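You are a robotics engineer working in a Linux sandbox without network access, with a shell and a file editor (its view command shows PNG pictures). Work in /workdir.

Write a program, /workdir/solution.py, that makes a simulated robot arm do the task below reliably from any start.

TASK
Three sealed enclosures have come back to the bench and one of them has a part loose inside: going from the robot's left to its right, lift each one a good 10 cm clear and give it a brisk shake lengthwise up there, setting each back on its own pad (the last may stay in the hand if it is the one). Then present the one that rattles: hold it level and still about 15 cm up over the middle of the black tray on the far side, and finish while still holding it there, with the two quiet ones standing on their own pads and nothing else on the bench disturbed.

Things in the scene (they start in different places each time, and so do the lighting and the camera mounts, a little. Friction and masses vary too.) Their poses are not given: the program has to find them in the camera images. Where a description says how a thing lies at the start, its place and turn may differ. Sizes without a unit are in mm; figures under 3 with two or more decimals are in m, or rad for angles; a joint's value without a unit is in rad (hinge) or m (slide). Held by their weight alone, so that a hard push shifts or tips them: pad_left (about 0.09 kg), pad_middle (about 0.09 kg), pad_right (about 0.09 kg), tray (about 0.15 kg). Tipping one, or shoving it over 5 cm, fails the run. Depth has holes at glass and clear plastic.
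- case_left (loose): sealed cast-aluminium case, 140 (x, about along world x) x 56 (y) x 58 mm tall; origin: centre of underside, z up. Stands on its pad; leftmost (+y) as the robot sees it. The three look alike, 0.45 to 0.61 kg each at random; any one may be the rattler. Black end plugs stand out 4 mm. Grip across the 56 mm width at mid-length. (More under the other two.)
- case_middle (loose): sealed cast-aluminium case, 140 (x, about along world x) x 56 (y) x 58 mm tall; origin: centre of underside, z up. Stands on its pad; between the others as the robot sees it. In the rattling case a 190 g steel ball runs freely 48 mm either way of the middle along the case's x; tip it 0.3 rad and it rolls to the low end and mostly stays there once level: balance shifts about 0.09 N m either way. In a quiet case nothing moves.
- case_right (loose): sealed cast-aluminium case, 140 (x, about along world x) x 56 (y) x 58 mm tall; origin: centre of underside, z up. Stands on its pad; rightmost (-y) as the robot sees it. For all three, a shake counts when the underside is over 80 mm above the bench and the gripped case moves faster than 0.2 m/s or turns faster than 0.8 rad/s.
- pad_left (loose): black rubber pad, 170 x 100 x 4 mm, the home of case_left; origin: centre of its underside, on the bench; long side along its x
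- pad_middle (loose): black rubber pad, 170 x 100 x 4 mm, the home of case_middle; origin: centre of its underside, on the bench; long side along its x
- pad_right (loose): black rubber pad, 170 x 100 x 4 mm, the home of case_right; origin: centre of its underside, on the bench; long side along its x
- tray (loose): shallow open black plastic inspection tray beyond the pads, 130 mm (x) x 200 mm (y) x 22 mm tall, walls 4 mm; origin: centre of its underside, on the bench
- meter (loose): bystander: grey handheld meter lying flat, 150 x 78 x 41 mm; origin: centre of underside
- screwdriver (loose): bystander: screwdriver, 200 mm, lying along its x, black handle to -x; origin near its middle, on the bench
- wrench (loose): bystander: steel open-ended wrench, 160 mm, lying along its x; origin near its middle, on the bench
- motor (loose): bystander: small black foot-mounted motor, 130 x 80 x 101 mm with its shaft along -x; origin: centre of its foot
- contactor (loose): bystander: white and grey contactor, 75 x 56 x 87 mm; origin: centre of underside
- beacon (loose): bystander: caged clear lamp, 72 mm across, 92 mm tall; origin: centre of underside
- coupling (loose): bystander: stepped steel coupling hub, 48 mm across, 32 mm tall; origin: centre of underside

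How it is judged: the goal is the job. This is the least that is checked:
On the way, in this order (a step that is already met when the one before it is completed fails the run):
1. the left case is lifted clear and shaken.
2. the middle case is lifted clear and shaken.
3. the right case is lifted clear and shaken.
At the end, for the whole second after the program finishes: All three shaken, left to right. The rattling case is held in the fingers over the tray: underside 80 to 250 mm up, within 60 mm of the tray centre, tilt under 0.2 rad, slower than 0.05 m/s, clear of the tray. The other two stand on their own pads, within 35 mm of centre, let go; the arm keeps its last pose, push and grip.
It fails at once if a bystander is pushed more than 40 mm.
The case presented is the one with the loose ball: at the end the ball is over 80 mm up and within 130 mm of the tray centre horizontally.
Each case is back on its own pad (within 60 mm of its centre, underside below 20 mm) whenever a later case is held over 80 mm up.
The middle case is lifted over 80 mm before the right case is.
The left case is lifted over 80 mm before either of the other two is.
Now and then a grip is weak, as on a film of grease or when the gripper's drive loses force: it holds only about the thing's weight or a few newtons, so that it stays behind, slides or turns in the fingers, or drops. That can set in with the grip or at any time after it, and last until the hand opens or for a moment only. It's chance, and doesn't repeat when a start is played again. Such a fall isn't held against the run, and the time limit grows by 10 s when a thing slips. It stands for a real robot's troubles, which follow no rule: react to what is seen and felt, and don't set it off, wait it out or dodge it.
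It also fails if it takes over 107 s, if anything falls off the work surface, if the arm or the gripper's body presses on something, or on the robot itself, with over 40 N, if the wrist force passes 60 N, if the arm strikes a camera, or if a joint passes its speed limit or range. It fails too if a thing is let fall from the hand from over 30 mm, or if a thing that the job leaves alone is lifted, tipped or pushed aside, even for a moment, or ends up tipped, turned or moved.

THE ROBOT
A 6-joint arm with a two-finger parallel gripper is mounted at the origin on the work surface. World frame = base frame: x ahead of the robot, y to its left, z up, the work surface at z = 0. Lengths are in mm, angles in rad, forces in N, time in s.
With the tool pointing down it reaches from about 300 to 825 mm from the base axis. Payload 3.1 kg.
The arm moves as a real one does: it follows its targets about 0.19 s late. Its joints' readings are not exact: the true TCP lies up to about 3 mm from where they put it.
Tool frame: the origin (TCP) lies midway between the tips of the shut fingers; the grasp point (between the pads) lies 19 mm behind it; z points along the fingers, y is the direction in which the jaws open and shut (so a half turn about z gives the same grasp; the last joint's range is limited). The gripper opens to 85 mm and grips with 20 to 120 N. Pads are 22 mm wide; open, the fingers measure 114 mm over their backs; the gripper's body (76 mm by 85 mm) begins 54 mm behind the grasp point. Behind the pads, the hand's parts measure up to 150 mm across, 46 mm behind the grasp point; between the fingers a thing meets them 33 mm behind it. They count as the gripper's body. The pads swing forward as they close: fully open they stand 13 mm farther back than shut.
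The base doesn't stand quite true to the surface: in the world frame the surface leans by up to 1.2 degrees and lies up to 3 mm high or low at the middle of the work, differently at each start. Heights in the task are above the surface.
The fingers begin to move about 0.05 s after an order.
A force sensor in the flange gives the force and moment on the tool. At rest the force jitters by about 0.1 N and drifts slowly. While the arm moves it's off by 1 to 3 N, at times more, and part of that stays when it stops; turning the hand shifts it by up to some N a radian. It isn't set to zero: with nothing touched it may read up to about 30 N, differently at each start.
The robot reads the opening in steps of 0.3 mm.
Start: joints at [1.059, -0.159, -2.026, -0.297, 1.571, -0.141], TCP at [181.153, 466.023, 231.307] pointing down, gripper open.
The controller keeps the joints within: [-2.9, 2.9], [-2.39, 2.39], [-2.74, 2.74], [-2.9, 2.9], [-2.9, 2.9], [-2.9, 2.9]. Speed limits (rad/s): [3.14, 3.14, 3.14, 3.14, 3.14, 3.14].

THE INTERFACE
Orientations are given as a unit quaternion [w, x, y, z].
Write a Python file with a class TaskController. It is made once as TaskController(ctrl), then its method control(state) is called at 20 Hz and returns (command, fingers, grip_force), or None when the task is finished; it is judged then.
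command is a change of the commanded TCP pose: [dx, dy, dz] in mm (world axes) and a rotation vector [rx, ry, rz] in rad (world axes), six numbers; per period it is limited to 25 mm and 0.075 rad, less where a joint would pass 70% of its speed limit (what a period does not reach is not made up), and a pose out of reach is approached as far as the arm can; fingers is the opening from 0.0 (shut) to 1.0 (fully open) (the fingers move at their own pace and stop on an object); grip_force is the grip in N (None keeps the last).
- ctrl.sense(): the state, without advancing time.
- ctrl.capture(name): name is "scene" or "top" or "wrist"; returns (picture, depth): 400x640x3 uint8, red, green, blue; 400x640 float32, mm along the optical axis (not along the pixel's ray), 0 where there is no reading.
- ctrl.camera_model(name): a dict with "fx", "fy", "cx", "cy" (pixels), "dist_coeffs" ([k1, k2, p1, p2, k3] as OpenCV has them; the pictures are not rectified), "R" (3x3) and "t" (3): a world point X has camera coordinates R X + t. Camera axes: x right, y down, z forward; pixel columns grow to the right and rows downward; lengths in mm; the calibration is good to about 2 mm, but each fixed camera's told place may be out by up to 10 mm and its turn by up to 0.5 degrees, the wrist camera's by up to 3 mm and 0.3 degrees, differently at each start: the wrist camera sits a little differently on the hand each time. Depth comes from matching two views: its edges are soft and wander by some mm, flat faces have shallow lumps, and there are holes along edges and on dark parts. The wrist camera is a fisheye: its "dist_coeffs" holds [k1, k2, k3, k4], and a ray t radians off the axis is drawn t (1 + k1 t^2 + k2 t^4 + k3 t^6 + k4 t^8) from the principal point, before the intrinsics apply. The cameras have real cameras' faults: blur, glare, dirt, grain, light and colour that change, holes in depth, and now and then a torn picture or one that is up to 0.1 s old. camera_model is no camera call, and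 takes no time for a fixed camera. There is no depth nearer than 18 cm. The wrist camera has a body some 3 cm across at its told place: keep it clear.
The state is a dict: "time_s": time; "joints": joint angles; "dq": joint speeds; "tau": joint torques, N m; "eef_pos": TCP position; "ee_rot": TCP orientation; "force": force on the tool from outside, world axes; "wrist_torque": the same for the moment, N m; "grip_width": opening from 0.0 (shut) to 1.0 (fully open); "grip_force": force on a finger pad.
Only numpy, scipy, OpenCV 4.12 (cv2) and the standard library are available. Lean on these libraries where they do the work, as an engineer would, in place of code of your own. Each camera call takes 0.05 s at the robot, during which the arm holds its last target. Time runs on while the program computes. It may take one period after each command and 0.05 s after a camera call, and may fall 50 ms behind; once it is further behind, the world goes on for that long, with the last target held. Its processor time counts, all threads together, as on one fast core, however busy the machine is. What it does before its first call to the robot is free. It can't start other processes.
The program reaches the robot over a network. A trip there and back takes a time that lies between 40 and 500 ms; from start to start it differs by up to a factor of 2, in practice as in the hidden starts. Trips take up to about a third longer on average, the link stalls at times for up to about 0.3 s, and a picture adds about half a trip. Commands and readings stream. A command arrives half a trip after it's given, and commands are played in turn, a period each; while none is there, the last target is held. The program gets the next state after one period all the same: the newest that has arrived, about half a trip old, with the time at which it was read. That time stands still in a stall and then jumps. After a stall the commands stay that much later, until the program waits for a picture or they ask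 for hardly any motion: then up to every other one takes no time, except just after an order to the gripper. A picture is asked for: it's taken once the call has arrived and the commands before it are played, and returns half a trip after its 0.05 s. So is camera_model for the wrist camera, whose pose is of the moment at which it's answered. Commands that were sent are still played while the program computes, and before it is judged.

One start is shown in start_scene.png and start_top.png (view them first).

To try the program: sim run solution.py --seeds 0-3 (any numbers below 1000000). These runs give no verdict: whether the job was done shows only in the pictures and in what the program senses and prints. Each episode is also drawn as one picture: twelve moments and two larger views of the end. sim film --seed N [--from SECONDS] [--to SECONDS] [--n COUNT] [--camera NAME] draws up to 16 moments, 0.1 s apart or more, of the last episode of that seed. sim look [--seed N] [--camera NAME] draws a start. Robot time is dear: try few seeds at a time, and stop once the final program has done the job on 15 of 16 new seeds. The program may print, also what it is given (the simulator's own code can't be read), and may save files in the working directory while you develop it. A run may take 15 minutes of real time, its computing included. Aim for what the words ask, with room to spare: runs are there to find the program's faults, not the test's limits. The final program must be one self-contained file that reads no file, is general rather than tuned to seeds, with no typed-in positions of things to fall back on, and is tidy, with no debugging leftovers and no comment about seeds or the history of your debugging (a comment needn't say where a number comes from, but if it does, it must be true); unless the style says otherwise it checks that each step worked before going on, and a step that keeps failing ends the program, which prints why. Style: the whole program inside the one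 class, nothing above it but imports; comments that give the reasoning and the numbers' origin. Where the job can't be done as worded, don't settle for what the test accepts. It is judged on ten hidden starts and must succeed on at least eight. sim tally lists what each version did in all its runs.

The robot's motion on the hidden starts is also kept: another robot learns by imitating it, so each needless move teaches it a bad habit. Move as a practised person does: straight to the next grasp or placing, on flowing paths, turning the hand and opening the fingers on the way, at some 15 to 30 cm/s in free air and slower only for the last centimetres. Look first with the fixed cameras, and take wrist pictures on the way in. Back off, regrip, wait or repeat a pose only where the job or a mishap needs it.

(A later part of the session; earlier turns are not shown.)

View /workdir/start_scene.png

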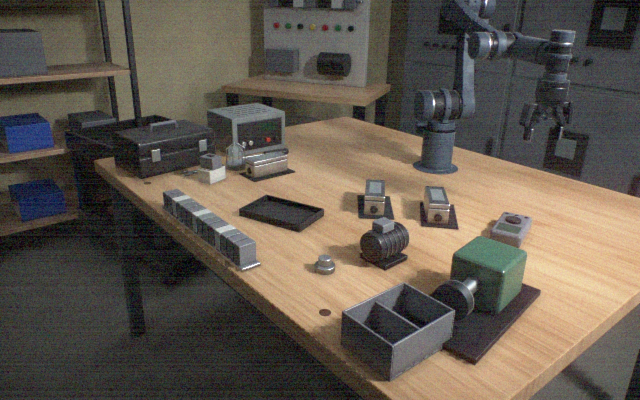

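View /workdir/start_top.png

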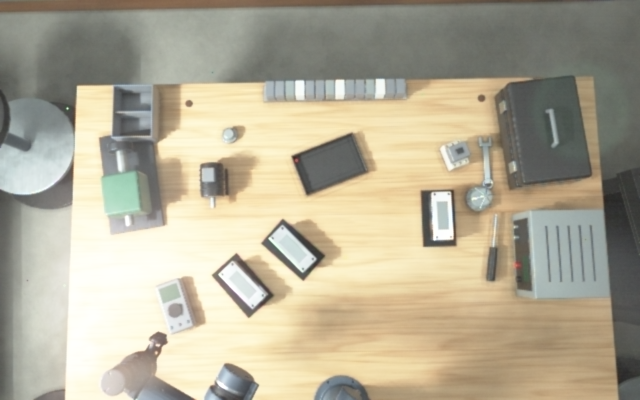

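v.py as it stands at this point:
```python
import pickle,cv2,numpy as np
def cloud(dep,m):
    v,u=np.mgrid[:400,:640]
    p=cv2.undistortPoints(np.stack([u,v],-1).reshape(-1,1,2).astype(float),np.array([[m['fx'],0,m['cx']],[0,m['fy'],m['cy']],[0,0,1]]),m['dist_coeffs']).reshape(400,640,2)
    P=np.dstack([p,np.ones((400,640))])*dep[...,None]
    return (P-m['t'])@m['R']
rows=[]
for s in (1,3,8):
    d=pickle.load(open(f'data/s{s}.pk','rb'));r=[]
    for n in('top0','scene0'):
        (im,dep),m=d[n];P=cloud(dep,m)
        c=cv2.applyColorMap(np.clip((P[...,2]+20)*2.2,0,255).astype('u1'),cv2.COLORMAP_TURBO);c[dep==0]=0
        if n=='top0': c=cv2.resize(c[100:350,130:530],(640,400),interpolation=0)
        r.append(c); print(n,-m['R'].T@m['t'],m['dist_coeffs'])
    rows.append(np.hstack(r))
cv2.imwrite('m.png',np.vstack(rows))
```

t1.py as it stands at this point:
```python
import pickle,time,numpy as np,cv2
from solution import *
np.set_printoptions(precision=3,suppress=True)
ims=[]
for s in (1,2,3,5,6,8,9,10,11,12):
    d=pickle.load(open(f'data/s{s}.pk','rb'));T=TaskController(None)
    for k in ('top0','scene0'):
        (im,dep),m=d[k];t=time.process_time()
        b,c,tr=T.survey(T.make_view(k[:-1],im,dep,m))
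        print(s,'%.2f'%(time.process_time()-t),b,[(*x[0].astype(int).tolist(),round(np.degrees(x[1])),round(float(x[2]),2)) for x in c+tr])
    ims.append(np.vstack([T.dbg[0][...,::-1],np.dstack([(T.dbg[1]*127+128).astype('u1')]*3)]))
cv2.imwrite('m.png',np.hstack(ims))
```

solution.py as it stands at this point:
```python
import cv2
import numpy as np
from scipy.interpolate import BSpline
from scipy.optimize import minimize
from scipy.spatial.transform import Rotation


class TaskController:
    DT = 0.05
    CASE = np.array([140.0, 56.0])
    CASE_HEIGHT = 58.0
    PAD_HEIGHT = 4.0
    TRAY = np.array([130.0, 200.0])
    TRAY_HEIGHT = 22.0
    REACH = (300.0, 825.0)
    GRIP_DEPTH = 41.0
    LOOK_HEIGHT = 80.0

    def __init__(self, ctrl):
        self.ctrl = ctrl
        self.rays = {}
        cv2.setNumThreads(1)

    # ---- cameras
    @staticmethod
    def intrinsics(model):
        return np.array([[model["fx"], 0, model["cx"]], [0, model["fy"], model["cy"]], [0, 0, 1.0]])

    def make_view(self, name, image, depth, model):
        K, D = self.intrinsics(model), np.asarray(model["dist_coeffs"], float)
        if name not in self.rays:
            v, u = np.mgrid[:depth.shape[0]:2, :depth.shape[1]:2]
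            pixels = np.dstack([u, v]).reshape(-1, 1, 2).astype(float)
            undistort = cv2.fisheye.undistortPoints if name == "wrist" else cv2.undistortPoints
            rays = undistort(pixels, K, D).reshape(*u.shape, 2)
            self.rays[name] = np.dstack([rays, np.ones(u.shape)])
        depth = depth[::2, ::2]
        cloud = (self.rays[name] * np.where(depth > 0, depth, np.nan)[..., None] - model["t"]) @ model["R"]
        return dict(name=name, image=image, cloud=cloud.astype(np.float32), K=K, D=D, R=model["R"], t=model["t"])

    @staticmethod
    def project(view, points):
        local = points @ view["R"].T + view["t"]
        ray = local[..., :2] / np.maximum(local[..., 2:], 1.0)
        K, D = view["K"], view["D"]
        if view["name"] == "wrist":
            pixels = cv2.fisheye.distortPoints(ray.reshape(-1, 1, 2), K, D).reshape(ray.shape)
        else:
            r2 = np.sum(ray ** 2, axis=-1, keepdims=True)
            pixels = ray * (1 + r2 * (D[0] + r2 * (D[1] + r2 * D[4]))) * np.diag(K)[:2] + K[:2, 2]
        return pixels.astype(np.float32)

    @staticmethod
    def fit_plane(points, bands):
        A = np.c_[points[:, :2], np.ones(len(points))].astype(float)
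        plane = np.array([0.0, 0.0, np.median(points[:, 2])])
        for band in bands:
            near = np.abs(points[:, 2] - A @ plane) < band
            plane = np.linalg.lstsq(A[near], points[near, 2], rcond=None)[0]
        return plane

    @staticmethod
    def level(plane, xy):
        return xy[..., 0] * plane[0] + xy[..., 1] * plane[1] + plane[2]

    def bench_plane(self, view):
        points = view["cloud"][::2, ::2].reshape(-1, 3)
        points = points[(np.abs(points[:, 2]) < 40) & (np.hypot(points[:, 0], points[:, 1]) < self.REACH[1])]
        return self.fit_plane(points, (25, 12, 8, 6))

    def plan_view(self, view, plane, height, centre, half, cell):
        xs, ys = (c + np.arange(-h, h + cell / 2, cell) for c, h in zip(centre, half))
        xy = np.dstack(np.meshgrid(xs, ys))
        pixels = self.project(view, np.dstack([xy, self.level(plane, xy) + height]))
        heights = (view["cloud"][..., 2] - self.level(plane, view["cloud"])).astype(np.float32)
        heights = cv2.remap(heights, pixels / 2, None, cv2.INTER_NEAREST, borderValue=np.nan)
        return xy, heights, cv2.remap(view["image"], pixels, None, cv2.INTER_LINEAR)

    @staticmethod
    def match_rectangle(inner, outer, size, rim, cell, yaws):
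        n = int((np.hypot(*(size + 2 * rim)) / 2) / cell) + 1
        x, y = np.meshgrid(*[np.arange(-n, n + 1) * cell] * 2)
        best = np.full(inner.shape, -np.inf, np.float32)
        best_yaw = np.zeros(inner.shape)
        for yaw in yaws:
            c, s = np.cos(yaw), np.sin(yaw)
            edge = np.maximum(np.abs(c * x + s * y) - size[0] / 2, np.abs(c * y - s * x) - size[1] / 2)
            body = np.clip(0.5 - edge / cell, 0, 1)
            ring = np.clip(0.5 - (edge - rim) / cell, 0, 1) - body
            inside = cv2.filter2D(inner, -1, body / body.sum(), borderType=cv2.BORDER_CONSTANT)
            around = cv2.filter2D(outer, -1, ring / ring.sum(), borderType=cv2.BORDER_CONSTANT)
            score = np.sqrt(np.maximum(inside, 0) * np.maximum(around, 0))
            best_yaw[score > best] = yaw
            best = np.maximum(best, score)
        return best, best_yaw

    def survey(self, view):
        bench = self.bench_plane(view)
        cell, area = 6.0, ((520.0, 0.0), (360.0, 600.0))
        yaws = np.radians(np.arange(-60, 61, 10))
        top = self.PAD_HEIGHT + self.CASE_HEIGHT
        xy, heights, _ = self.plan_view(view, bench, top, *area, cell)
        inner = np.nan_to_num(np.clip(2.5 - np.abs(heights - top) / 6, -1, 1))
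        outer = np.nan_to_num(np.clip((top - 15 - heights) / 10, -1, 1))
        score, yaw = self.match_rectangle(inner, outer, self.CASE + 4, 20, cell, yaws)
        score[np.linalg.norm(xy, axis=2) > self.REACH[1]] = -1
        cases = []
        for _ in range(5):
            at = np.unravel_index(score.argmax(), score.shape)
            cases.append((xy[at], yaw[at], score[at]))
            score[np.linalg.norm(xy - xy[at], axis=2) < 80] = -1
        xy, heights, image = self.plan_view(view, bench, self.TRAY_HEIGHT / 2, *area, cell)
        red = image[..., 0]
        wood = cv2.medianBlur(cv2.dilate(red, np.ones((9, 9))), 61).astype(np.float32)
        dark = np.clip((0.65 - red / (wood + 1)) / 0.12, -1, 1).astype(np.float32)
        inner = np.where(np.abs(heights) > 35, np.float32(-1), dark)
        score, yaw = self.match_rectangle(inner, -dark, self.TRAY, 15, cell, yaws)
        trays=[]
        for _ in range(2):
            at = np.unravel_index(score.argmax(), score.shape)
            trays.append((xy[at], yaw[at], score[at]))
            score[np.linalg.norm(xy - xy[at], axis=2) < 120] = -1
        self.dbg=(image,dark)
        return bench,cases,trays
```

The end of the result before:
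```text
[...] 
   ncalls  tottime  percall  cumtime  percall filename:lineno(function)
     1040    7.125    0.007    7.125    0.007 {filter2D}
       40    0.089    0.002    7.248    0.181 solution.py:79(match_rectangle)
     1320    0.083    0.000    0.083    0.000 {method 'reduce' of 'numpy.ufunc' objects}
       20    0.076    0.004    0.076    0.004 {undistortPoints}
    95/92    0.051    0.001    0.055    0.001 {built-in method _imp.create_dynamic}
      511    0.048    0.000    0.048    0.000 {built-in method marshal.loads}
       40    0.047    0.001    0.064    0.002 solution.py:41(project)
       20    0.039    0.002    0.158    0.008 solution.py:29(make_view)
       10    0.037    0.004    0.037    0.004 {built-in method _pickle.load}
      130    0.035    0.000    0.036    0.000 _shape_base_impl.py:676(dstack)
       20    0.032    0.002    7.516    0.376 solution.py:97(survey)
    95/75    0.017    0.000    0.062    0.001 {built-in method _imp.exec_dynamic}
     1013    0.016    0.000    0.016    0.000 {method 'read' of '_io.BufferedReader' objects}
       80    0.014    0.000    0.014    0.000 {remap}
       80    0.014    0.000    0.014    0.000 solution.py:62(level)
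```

```bash
cd /workdir; cat > v.py <<'E'
import pickle,cv2,numpy as np
from solution import *
rows=[]
T=TaskController(None)
for s,k in ((11,'top0'),(11,'top1'),(10,'top0')):
    d=pickle.load(open(f'data/s{s}.pk','rb'))
    (im,dep),m=d[k];P=T.make_view('top',im,dep,m)['cloud']
    c=cv2.applyColorMap(np.clip(np.nan_to_num((P[...,2]+20)*2.2),0,255).astype('u1'),cv2.COLORMAP_TURBO);c[np.isnan(P[...,2])]=0
    rows.append(np.hstack([im[...,::-1],cv2.resize(c,(640,400),interpolation=0)]))
cv2.imwrite('m.png',np.vstack(rows))
E
python3 v.py
```

View /workdir/m.png

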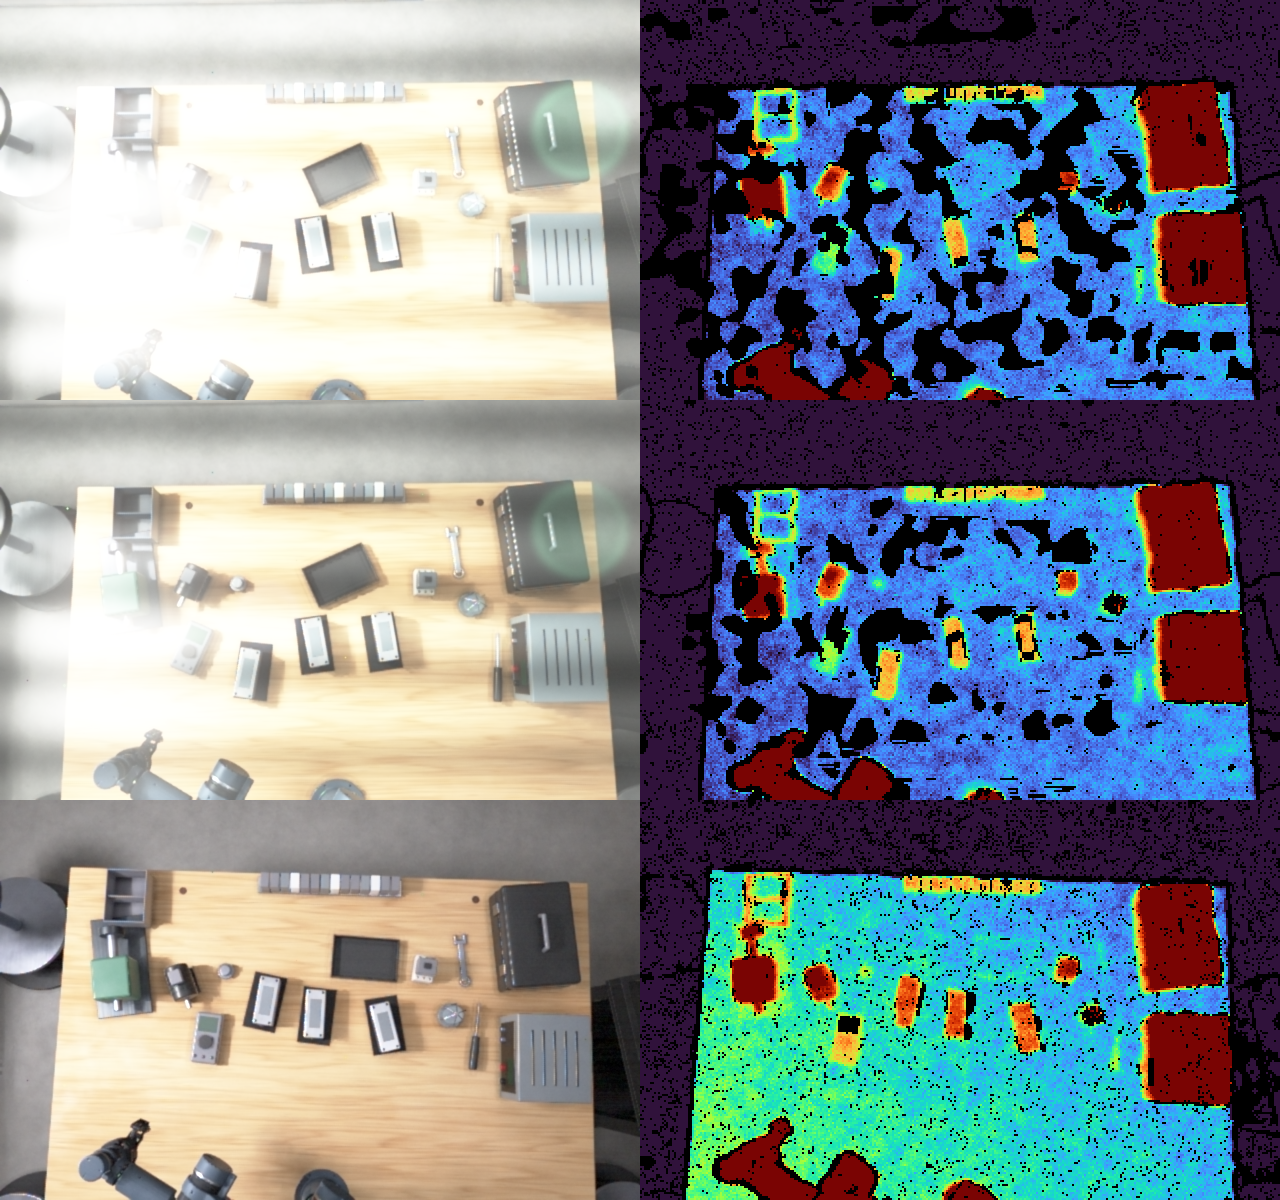

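```bash
cd /workdir; python3 - <<'E'
s=open('solution.py').read()
a=s.index("    @staticmethod\n    def match_rectangle")
s=s[:a]+'''    @staticmethod
    def match_rectangle(inner, outer, size, cell, yaws):
        rows, cols = inner.shape
        side = int(np.hypot(rows, cols)) + 2
        boxes = [tuple(2 * np.round((size / 2 + grow) / cell - 0.5).astype(int) + 1) for grow in (-2, 8, 24)]
        best, best_yaw = np.zeros(inner.shape, np.float32), np.zeros(inner.shape)
        for yaw in yaws:
            turn = cv2.getRotationMatrix2D((cols / 2, rows / 2), np.degrees(yaw), 1)
            turn[:, 2] += (side - cols) / 2, (side - rows) / 2
            a, b = (cv2.warpAffine(m, turn, (side, side)) for m in (inner, outer))
            inside = cv2.blur(a, boxes[0])
            hole, whole = (cv2.boxFilter(b, -1, box, normalize=False) for box in boxes[1:])
            around = (whole - hole) / float(np.prod(boxes[2]) - np.prod(boxes[1]))
            score = np.sqrt(np.maximum(inside, 0) * np.maximum(around, 0))
            score = cv2.warpAffine(score, turn, (cols, rows), flags=cv2.INTER_LINEAR | cv2.WARP_INVERSE_MAP)
            best_yaw[score > best] = yaw
            best = np.maximum(best, score)
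        return best, best_yaw

    def match_cases(self, view, bench, centre, half, cell, yaws):
        top = self.PAD_HEIGHT + self.CASE_HEIGHT
        xy, heights, _ = self.plan_view(view, bench, top, centre, half, cell)
        inner = np.nan_to_num(np.clip(2.5 - np.abs(heights - top) / 6, -1, 1))
        outer = np.nan_to_num(np.clip((top - 15 - heights) / 10, -1, 1))
        return (xy, *self.match_rectangle(inner, outer, self.CASE, cell, yaws))

    def survey(self, view):
        bench = self.bench_plane(view)
        cell, area = 5.0, ((520.0, 0.0), (380.0, 600.0))
        yaws = np.radians(np.arange(-60, 61, 7.5))
        xy, score, yaw = self.match_cases(view, bench, *area, cell, yaws)
        score[np.linalg.norm(xy, axis=2) > self.REACH[1]] = -1
        cases = []
        for _ in range(5):
            at = np.unravel_index(score.argmax(), score.shape)
            cases.append((xy[at], yaw[at], score[at]))
            score[np.linalg.norm(xy - xy[at], axis=2) < 80] = -1
        xy, heights, image = self.plan_view(view, bench, self.TRAY_HEIGHT / 2, *area, cell)
        red = image[..., 0]
        wood = cv2.medianBlur(cv2.dilate(red, np.ones((9, 9))), 71).astype(np.float32)
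        shade = red / (wood + 1)
        inner = np.where(np.abs(heights) > 30, np.float32(-1), np.clip((0.85 - shade) / 0.35, -1, 1))
        outer = np.clip((shade - 0.4) / 0.35, -1, 1)
        score, yaw = self.match_rectangle(inner, outer, self.TRAY, cell, yaws)
        trays=[]
        for _ in range(2):
            at = np.unravel_index(score.argmax(), score.shape)
            trays.append((xy[at], yaw[at], score[at]))
            score[np.linalg.norm(xy - xy[at], axis=2) < 120] = -1
        self.dbg=(image,inner)
        return bench,cases,trays
'''
open('solution.py','w').write(s)
E
sed -i "s/('top0','scene0')/('top0','top1')/" t1.py; python3 t1.py
```

```text
1 0.11 [-0.02   0.006  1.812] [(310, -270, -30, 0.82), (520, 310, 45, 0.82), (405, -105, -22, 0.74), (140, -600, 0, 0.0), (220, -600, 0, 0.0), (620, 60, -22, 0.96), (335, -185, 60, 0.51)]
1 0.09 [-0.019  0.006  1.659] [(310, -270, -22, 0.9), (520, 310, 45, 0.86), (400, -105, -22, 0.72), (140, -600, 0, 0.0), (220, -600, 0, 0.0), (620, 60, -22, 0.97), (335, -185, 60, 0.5)]
2 0.09 [ 0.007  0.015 -0.49 ] [(550, -155, -7, 0.91), (495, 40, 0, 0.83), (490, 220, -15, 0.76), (660, 405, 0, 0.06), (140, -600, 0, 0.0), (715, 40, 0, 0.98), (555, 485, -38, 0.55)]
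2 0.07 [ 0.009  0.015 -0.899] [(500, 35, 0, 0.83), (550, -155, -7, 0.81), (490, 220, -15, 0.77), (140, -600, 0, 0.0), (220, -600, 0, 0.0), (715, 40, 0, 0.98), (555, 480, -38, 0.53)]
3 0.08 [ 0.021 -0.    -5.624] [(480, 215, -15, 0.8), (420, -135, -15, 0.79), (415, -5, -7, 0.73), (140, -600, 0, 0.0), (220, -600, 0, 0.0), (665, 25, -15, 0.98), (580, 485, -60, 0.5)]
3 0.07 [ 0.021  0.    -5.259] [(475, 215, -15, 0.83), (420, -10, -15, 0.79), (420, -135, -22, 0.76), (140, -600, 0, 0.0), (220, -600, 0, 0.0), (665, 25, -15, 0.97), (575, 480, -60, 0.49)]
5 0.08 [ -0.      0.018 -10.572] [(425, 210, 15, 0.87), (460, 40, 15, 0.84), (570, -170, 15, 0.82), (140, -600, 0, 0.0), (220, -600, 0, 0.0), (695, 115, 22, 0.96), (660, 230, 15, 0.52)]
5 0.07 [ -0.001   0.018 -10.384] [(570, -165, 7, 0.88), (425, 210, 15, 0.87), (455, 40, 22, 0.87), (140, -600, 0, 0.0), (220, -600, 0, 0.0), (695, 115, 22, 0.96), (660, 230, 15, 0.52)]
6 0.08 [-0.011  0.     7.352] [(490, 140, 0, 0.85), (505, -270, 7, 0.79), (505, -60, 22, 0.75), (140, -600, 0, 0.0), (220, -600, 0, 0.0), (700, 25, 15, 0.98), (440, 405, -60, 0.53)]
6 0.07 [-0.01  -0.     7.273] [(505, -265, 0, 0.8), (490, 140, 0, 0.79), (505, -60, 22, 0.75), (140, -600, 0, 0.0), (220, -600, 0, 0.0), (700, 25, 15, 0.98), (535, -155, -60, 0.47)]
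8 0.08 [-0.004 -0.004  2.873] [(405, -130, -22, 0.8), (450, 160, 15, 0.78), (370, -320, -15, 0.77), (140, -600, 0, 0.0), (220, -600, 0, 0.0), (625, -80, -7, 0.95), (405, -245, 60, 0.61)]
8 0.07 [-0.005 -0.004  3.175] [(375, -320, -15, 0.84), (405, -135, -30, 0.78), (455, 160, 22, 0.76), (140, -600, 0, 0.0), (220, -600, 0, 0.0), (625, -85, -7, 0.96), (385, -470, 0, 0.54)]
9 0.08 [-0.01  -0.008 13.983] [(445, 20, 0, 0.89), (485, -165, 15, 0.88), (480, 205, 15, 0.83), (140, -600, 0, 0.0), (220, -600, 0, 0.0), (665, -55, 15, 0.99), (675, -175, 0, 0.43)]
9 0.08 [-0.011 -0.008 14.257] [(485, -165, 15, 0.86), (480, 205, 22, 0.86), (445, 15, -7, 0.81), (140, -600, 0, 0.0), (220, -600, 0, 0.0), (665, -55, 15, 0.99), (630, -170, -38, 0.44)]
10 0.08 [-0.014  0.014 20.936] [(495, -165, 15, 0.82), (565, 175, 0, 0.8), (530, 30, 0, 0.7), (140, -600, 0, 0.0), (220, -600, 0, 0.0), (700, -110, 0, 1.0), (560, 55, -7, 0.46)]
10 0.08 [-0.013  0.014 20.423] [(495, -165, 7, 0.79), (560, 180, 0, 0.79), (530, 35, 0, 0.58), (140, -600, 0, 0.0), (220, -600, 0, 0.0), (700, -110, 0, 0.99), (560, 55, -7, 0.55)]
11 0.08 [ 0.007 -0.007 -3.534] [(460, 60, 15, 0.61), (475, -140, 7, 0.61), (370, 255, -15, 0.39), (540, 70, 0, 0.19), (710, 355, -45, 0.13), (665, -20, 22, 0.73), (725, -125, 30, 0.08)]
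11 0.07 [ 0.007 -0.007 -3.795] [(365, 255, -15, 0.76), (460, 60, 15, 0.57), (475, -145, 7, 0.55), (440, 285, 45, 0.22), (140, -600, 0, 0.0), (660, -20, 22, 0.98), (625, 95, 15, 0.41)]
12 0.10 [  0.018  -0.006 -12.395] [(530, -240, 0, 0.85), (380, 255, -7, 0.84), (445, 55, 7, 0.8), (140, -600, 0, 0.0), (220, -600, 0, 0.0), (690, 180, 30, 0.95), (495, -320, 60, 0.52)]
12 0.08 [  0.018  -0.005 -12.133] [(530, -240, -15, 0.83), (380, 250, -7, 0.81), (445, 60, 7, 0.71), (140, -600, 0, 0.0), (220, -600, 0, 0.0), (690, 180, 30, 0.96), (655, 295, 0, 0.48)]
```

```bash
cd /workdir; cp solution.py base.py; cat base.py > exp.py; cat >> exp.py <<'E'

    def control(self, st):
        self.state=st
        if not hasattr(self,'plan'):
            self.log=[];self.pics=[];self.tag='';self.plan=self.job()
            self.pos=st['eef_pos'].copy(); self.rot=Rotation.from_quat(st['ee_rot'],scalar_first=True); self.fingers=1.0; self.force=100.
        self.log.append((self.tag,dict(st),self.pos.copy(),self.rot.as_quat()))
        c=next(self.plan,None)
        if c is None:
            import pickle; pickle.dump((self.log,self.pics),open('/workdir/data/e.pk','wb'))
        return c
    def step(self,p,r):
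        c=np.r_[p-self.pos,(r*self.rot.inv()).as_rotvec()];self.pos=np.array(p,float);self.rot=r
        return c,self.fingers,self.force
    def wait(self,t):
        for _ in range(round(t/.05)): yield self.step(self.pos,self.rot)
    def go(self,p,r,T):
        p0,r0=self.pos,self.rot;w=(r*r0.inv()).as_rotvec();n=round(T/.05)
        for i in range(1,n+1):
            u=i/n;s=u**3*(10-15*u+6*u*u)
            yield self.step(p0+(p-p0)*s,Rotation.from_rotvec(w*s)*r0)
    def pic(self):
        im,d=self.ctrl.capture('wrist');st=self.ctrl.sense();m=self.ctrl.camera_model('wrist');self.pics.append((self.tag,im,d,m,st))
        return self.make_view('wrist',im,d,m)
    def job(self):
        b,cases,tr=self.survey(self.make_view('top',*self.ctrl.capture('top'),self.ctrl.camera_model('top')))
        for xy,yaw,_ in sorted(cases[:3],key=lambda c:-c[0][1]):
            R=lambda y:Rotation.from_euler('xz',[np.pi,y])
            self.tag='go'
            yield from self.go(np.r_[xy,self.level(b,xy)+145],R(yaw),1.8); yield from self.wait(.2)
            v=self.pic();wb=self.bench_plane(v)
            g,sc,yw=self.match_cases(v,wb,xy,(120,120),2.,yaw+np.radians(np.arange(-12,13,1.5)))
            at=np.unravel_index(sc.argmax(),sc.shape);print(xy,yaw,g[at],yw[at],sc[at],wb,b)
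            xy,yaw=g[at],yw[at];p=np.r_[xy,self.level(wb,xy)+62-41];r=R(yaw);ax=r.apply([1,0,0])
            self.tag='down';yield from self.go(p,r,1.1);yield from self.wait(.1)
            self.tag='close';self.fingers=0.;yield from self.wait(1.0);self.pic()
            self.tag='lift';up=p+[0,0,125];yield from self.go(up,r,1.);yield from self.wait(.6)
            self.tag='shake'
            n=48
            for i in range(1,n+1):
                t=i*.05;e=np.sin(np.pi/2*min(1,t/.4,(n*.05-t)/.4))**2
                yield self.step(up+ax*35*e*np.sin(2*np.pi*t/.6),r)
            self.tag='rest';yield from self.wait(.8)
            for sg in (1,-1):
                self.tag='tip%d'%sg;yield from self.go(up,r*Rotation.from_rotvec([0,.35*sg,0]),.6);yield from self.wait(.7)
                self.tag='lev%d'%sg;yield from self.go(up,r,.6);yield from self.wait(.8)
            self.pic()
            self.tag='lower';yield from self.go(p+[0,0,8],r,1.)
            for i in range(16):
                yield self.step(self.pos-[0,0,.6],r)
            yield from self.wait(.5)
            self.tag='open';self.fingers=1.;yield from self.wait(.6)
            self.tag='up';yield from self.go(p+[0,0,90],r,.7)
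E
sim run exp.py --seeds 1-1; mv data/e.pk data/e1.pk
cat > pl.py <<'E'
import pickle,sys,numpy as np,cv2
from scipy.spatial.transform import Rotation as Ro
def plot(log,fn='m.png',t0=0,t1=999):
    log=[l for l in log if t0<=l[1]['time_s']<=t1]
    t=np.array([l[1]['time_s'] for l in log]);R=Ro.from_quat([l[1]['ee_rot'] for l in log],scalar_first=True)
    F=np.array([l[1]['force'] for l in log]);M=np.array([l[1]['wrist_torque'] for l in log]);P=np.array([l[1]['eef_pos'] for l in log])
    Y=R.apply([0,1,0]);X=np.cross(Y,[0,0,-1.]);F=F-F[0];M=M-M[0]
    V=np.r_[0,np.linalg.norm(np.diff(P,axis=0),axis=1)/np.maximum(np.diff(t),.02)]
    S={'Fx':(F*X).sum(1),'Fz':F[:,2],'My':(M*Y).sum(1),'pitch':R.apply([1,0,0])[:,2],'z':P[:,2],'v':V,'w':np.array([l[1]['grip_width']*85 for l in log]),'gf':np.array([l[1]['grip_force'] for l in log])}
    W=1800;H=150;im=np.full((H*len(S),W,3),255,'u1');x=(t-t[0])/(t[-1]-t[0])*(W-70)+60
    for k,(n,y) in enumerate(S.items()):
        lo,hi=y.min(),y.max()+1e-9
        for g in np.linspace(lo,hi,5):
            yy=int(k*H+H-10-(g-lo)/(hi-lo)*(H-25));cv2.line(im,(60,yy),(W,yy),(225,)*3);cv2.putText(im,'%.2f'%g,(0,yy+3),0,.4,(0,0,0))
        cv2.polylines(im,[np.c_[x,k*H+H-10-(y-lo)/(hi-lo)*(H-25)].astype('i4')],0,(200,0,0),1,cv2.LINE_AA);cv2.putText(im,n,(70,k*H+28),0,.6,(0,0,255),2)
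    for i in range(1,len(log)):
        if log[i][0]!=log[i-1][0]: cv2.line(im,(int(x[i]),0),(int(x[i]),9999),(180,220,180));cv2.putText(im,log[i][0][:6],(int(x[i]),10),0,.35,(0,90,0));cv2.putText(im,'%.1f'%t[i],(int(x[i]),H*len(S)-2),0,.35,(0,90,0))
    cv2.imwrite(fn,im)
if __name__=='__main__':
    log,pics=pickle.load(open(sys.argv[1],'rb'));plot(log,'m.png',*map(float,sys.argv[2:]))
    I=[p[1][...,::-1] for p in pics]
    while len(I)%3: I.append(I[0]*0)
    cv2.imwrite('m2.png',np.vstack([np.hstack(I[k:k+3]) for k in range(0,len(I),3)]))
E
python3 pl.py data/e1.pk
```

View /workdir/m.png

View /workdir/m2.png

```text
seed 1: stopped at 56.00 s: the force at the wrist passed 60 N (56.0 s, 0.61 s of it while the program computed)
  peaks (forces smoothed over 0.04 s; joint_speed as a share of its limit): {'wrist_N': 60.4, 'joint_speed': 0.53}
  printed:
    [520. 310.] 0.7853981633974483 [528. 304.] 0.6021385919380436 0.81169766 [-1.38332575e-02  2.17332897e-03  9.73380448e+00] [-0.0197515   0.0055787   1.81243909]
    [ 405. -105.] -0.39269908169872414 [ 415. -117.] -0.39269908169872414 0.8023915 [-9.88254888e-03  9.88302856e-04  9.34814926e+00] [-0.0197515   0.0055787   1.81243909]
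    [ 310. -270.] -0.5235987755982988 [ 326. -286.] -0.445058959258554 0.8618526 [-1.16079234e-02 -3.22153810e-03  1.00595456e+01] [-0.0197515   0.0055787   1.81243909]
seed 1 drawn, picture: /workdir/pics/film_11_1.png
1 run
mv: cannot stat 'data/e.pk': No such file or directory
Traceback (most recent call last):
  File "/workdir/pl.py", line 20, in <module>
    log,pics=pickle.load(open(sys.argv[1],'rb'));plot(log,'m.png',*map(float,sys.argv[2:]))
                         ~~~~^^^^^^^^^^^^^^^^^^
FileNotFoundError: [Errno 2] No such file or directory: 'data/e1.pk'
```

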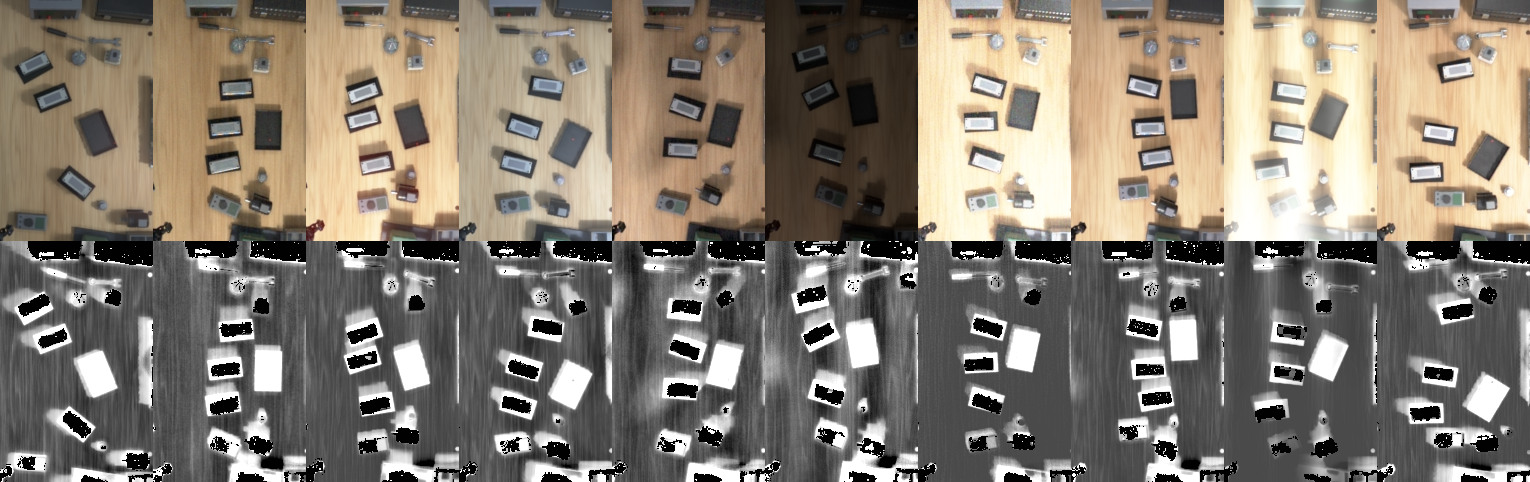

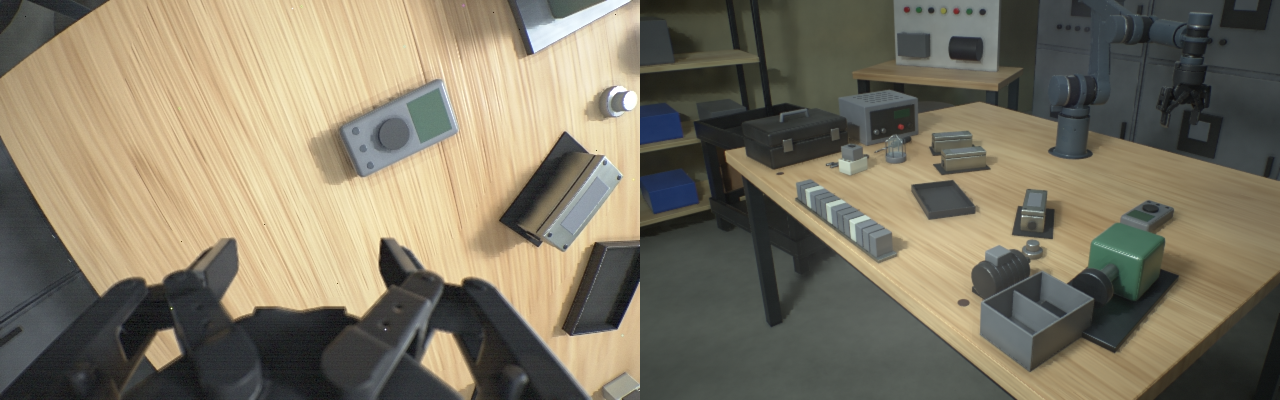

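View /workdir/pics/film_11_1.png

```bash
cd /workdir; python3 - <<'E'
s=open('exp.py').read()
s=s.replace("if c is None:\n","if c is None or (self.tag in('lower','up') and len(self.log)%25==0):\n")
s=s.replace("self.tag='lower';yield","self.tag='lower';self.force=20.;yield").replace("self.fingers=0.;","self.fingers=0.;self.force=100.;")
open('exp.py','w').write(s)
E
sim run exp.py --seeds 2-2; mv data/e.pk data/e2.pk; python3 pl.py data/e2.pk
```

View /workdir/m.png

View /workdir/m2.png

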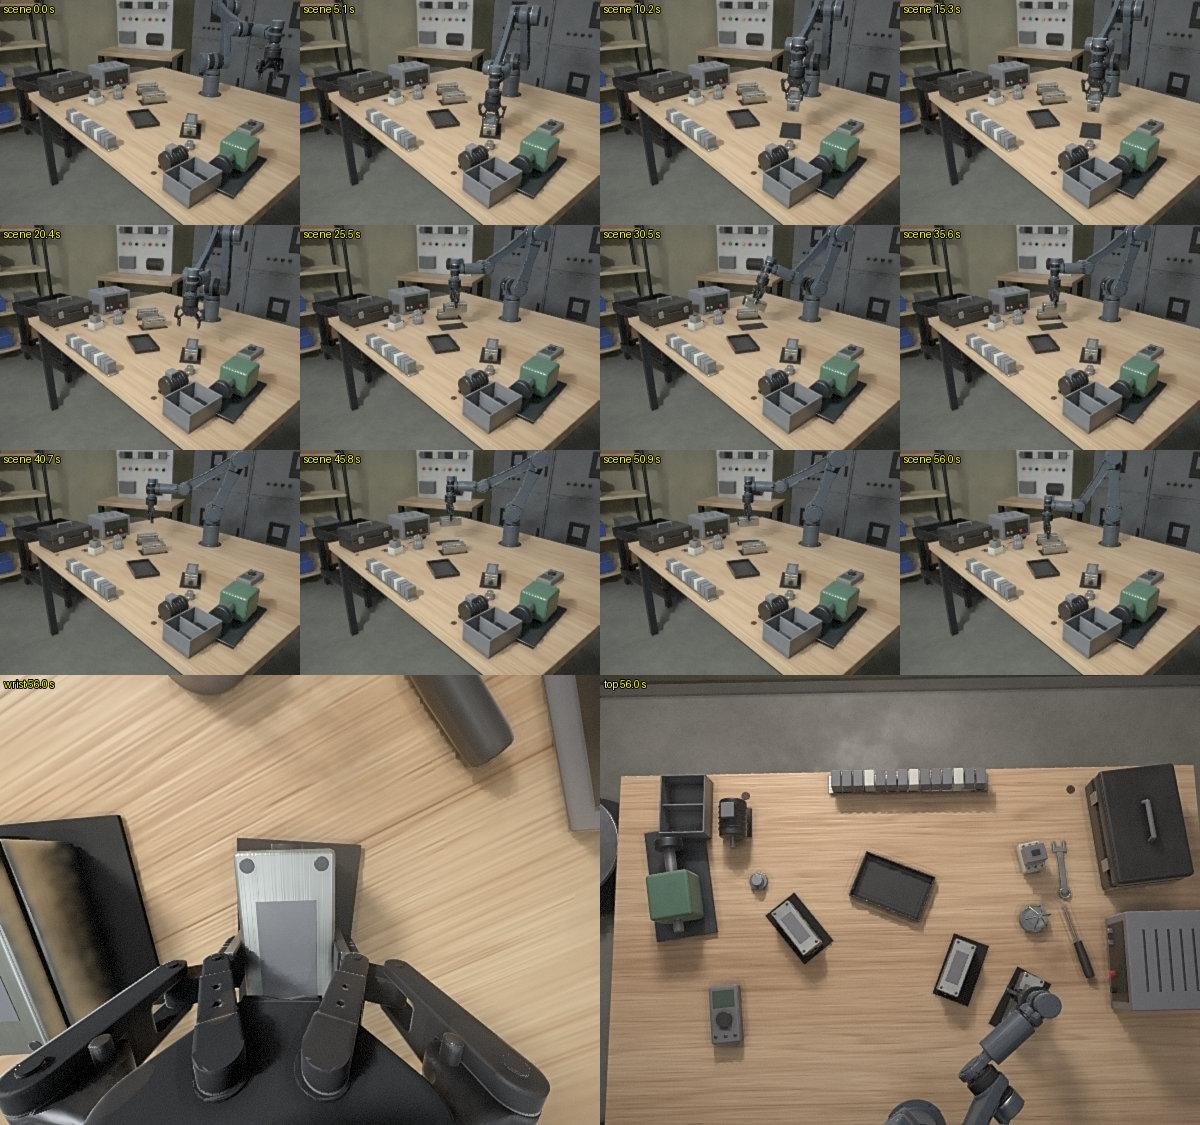

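```text
seed 2: stopped at 17.07 s: the force at the wrist passed 60 N (17.07 s)
  peaks (forces smoothed over 0.04 s; joint_speed as a share of its limit): {'wrist_N': 66.52, 'joint_speed': 0.44}
  printed:
    [490. 220.] -0.2617993877991494 [486. 218.] -0.2617993877991494 0.84857637 [ 0.01108352  0.01465295 -5.99751687] [ 0.0072117   0.01512909 -0.49017166]
seed 2 drawn, picture: /workdir/pics/film_12_2.png
1 run
```

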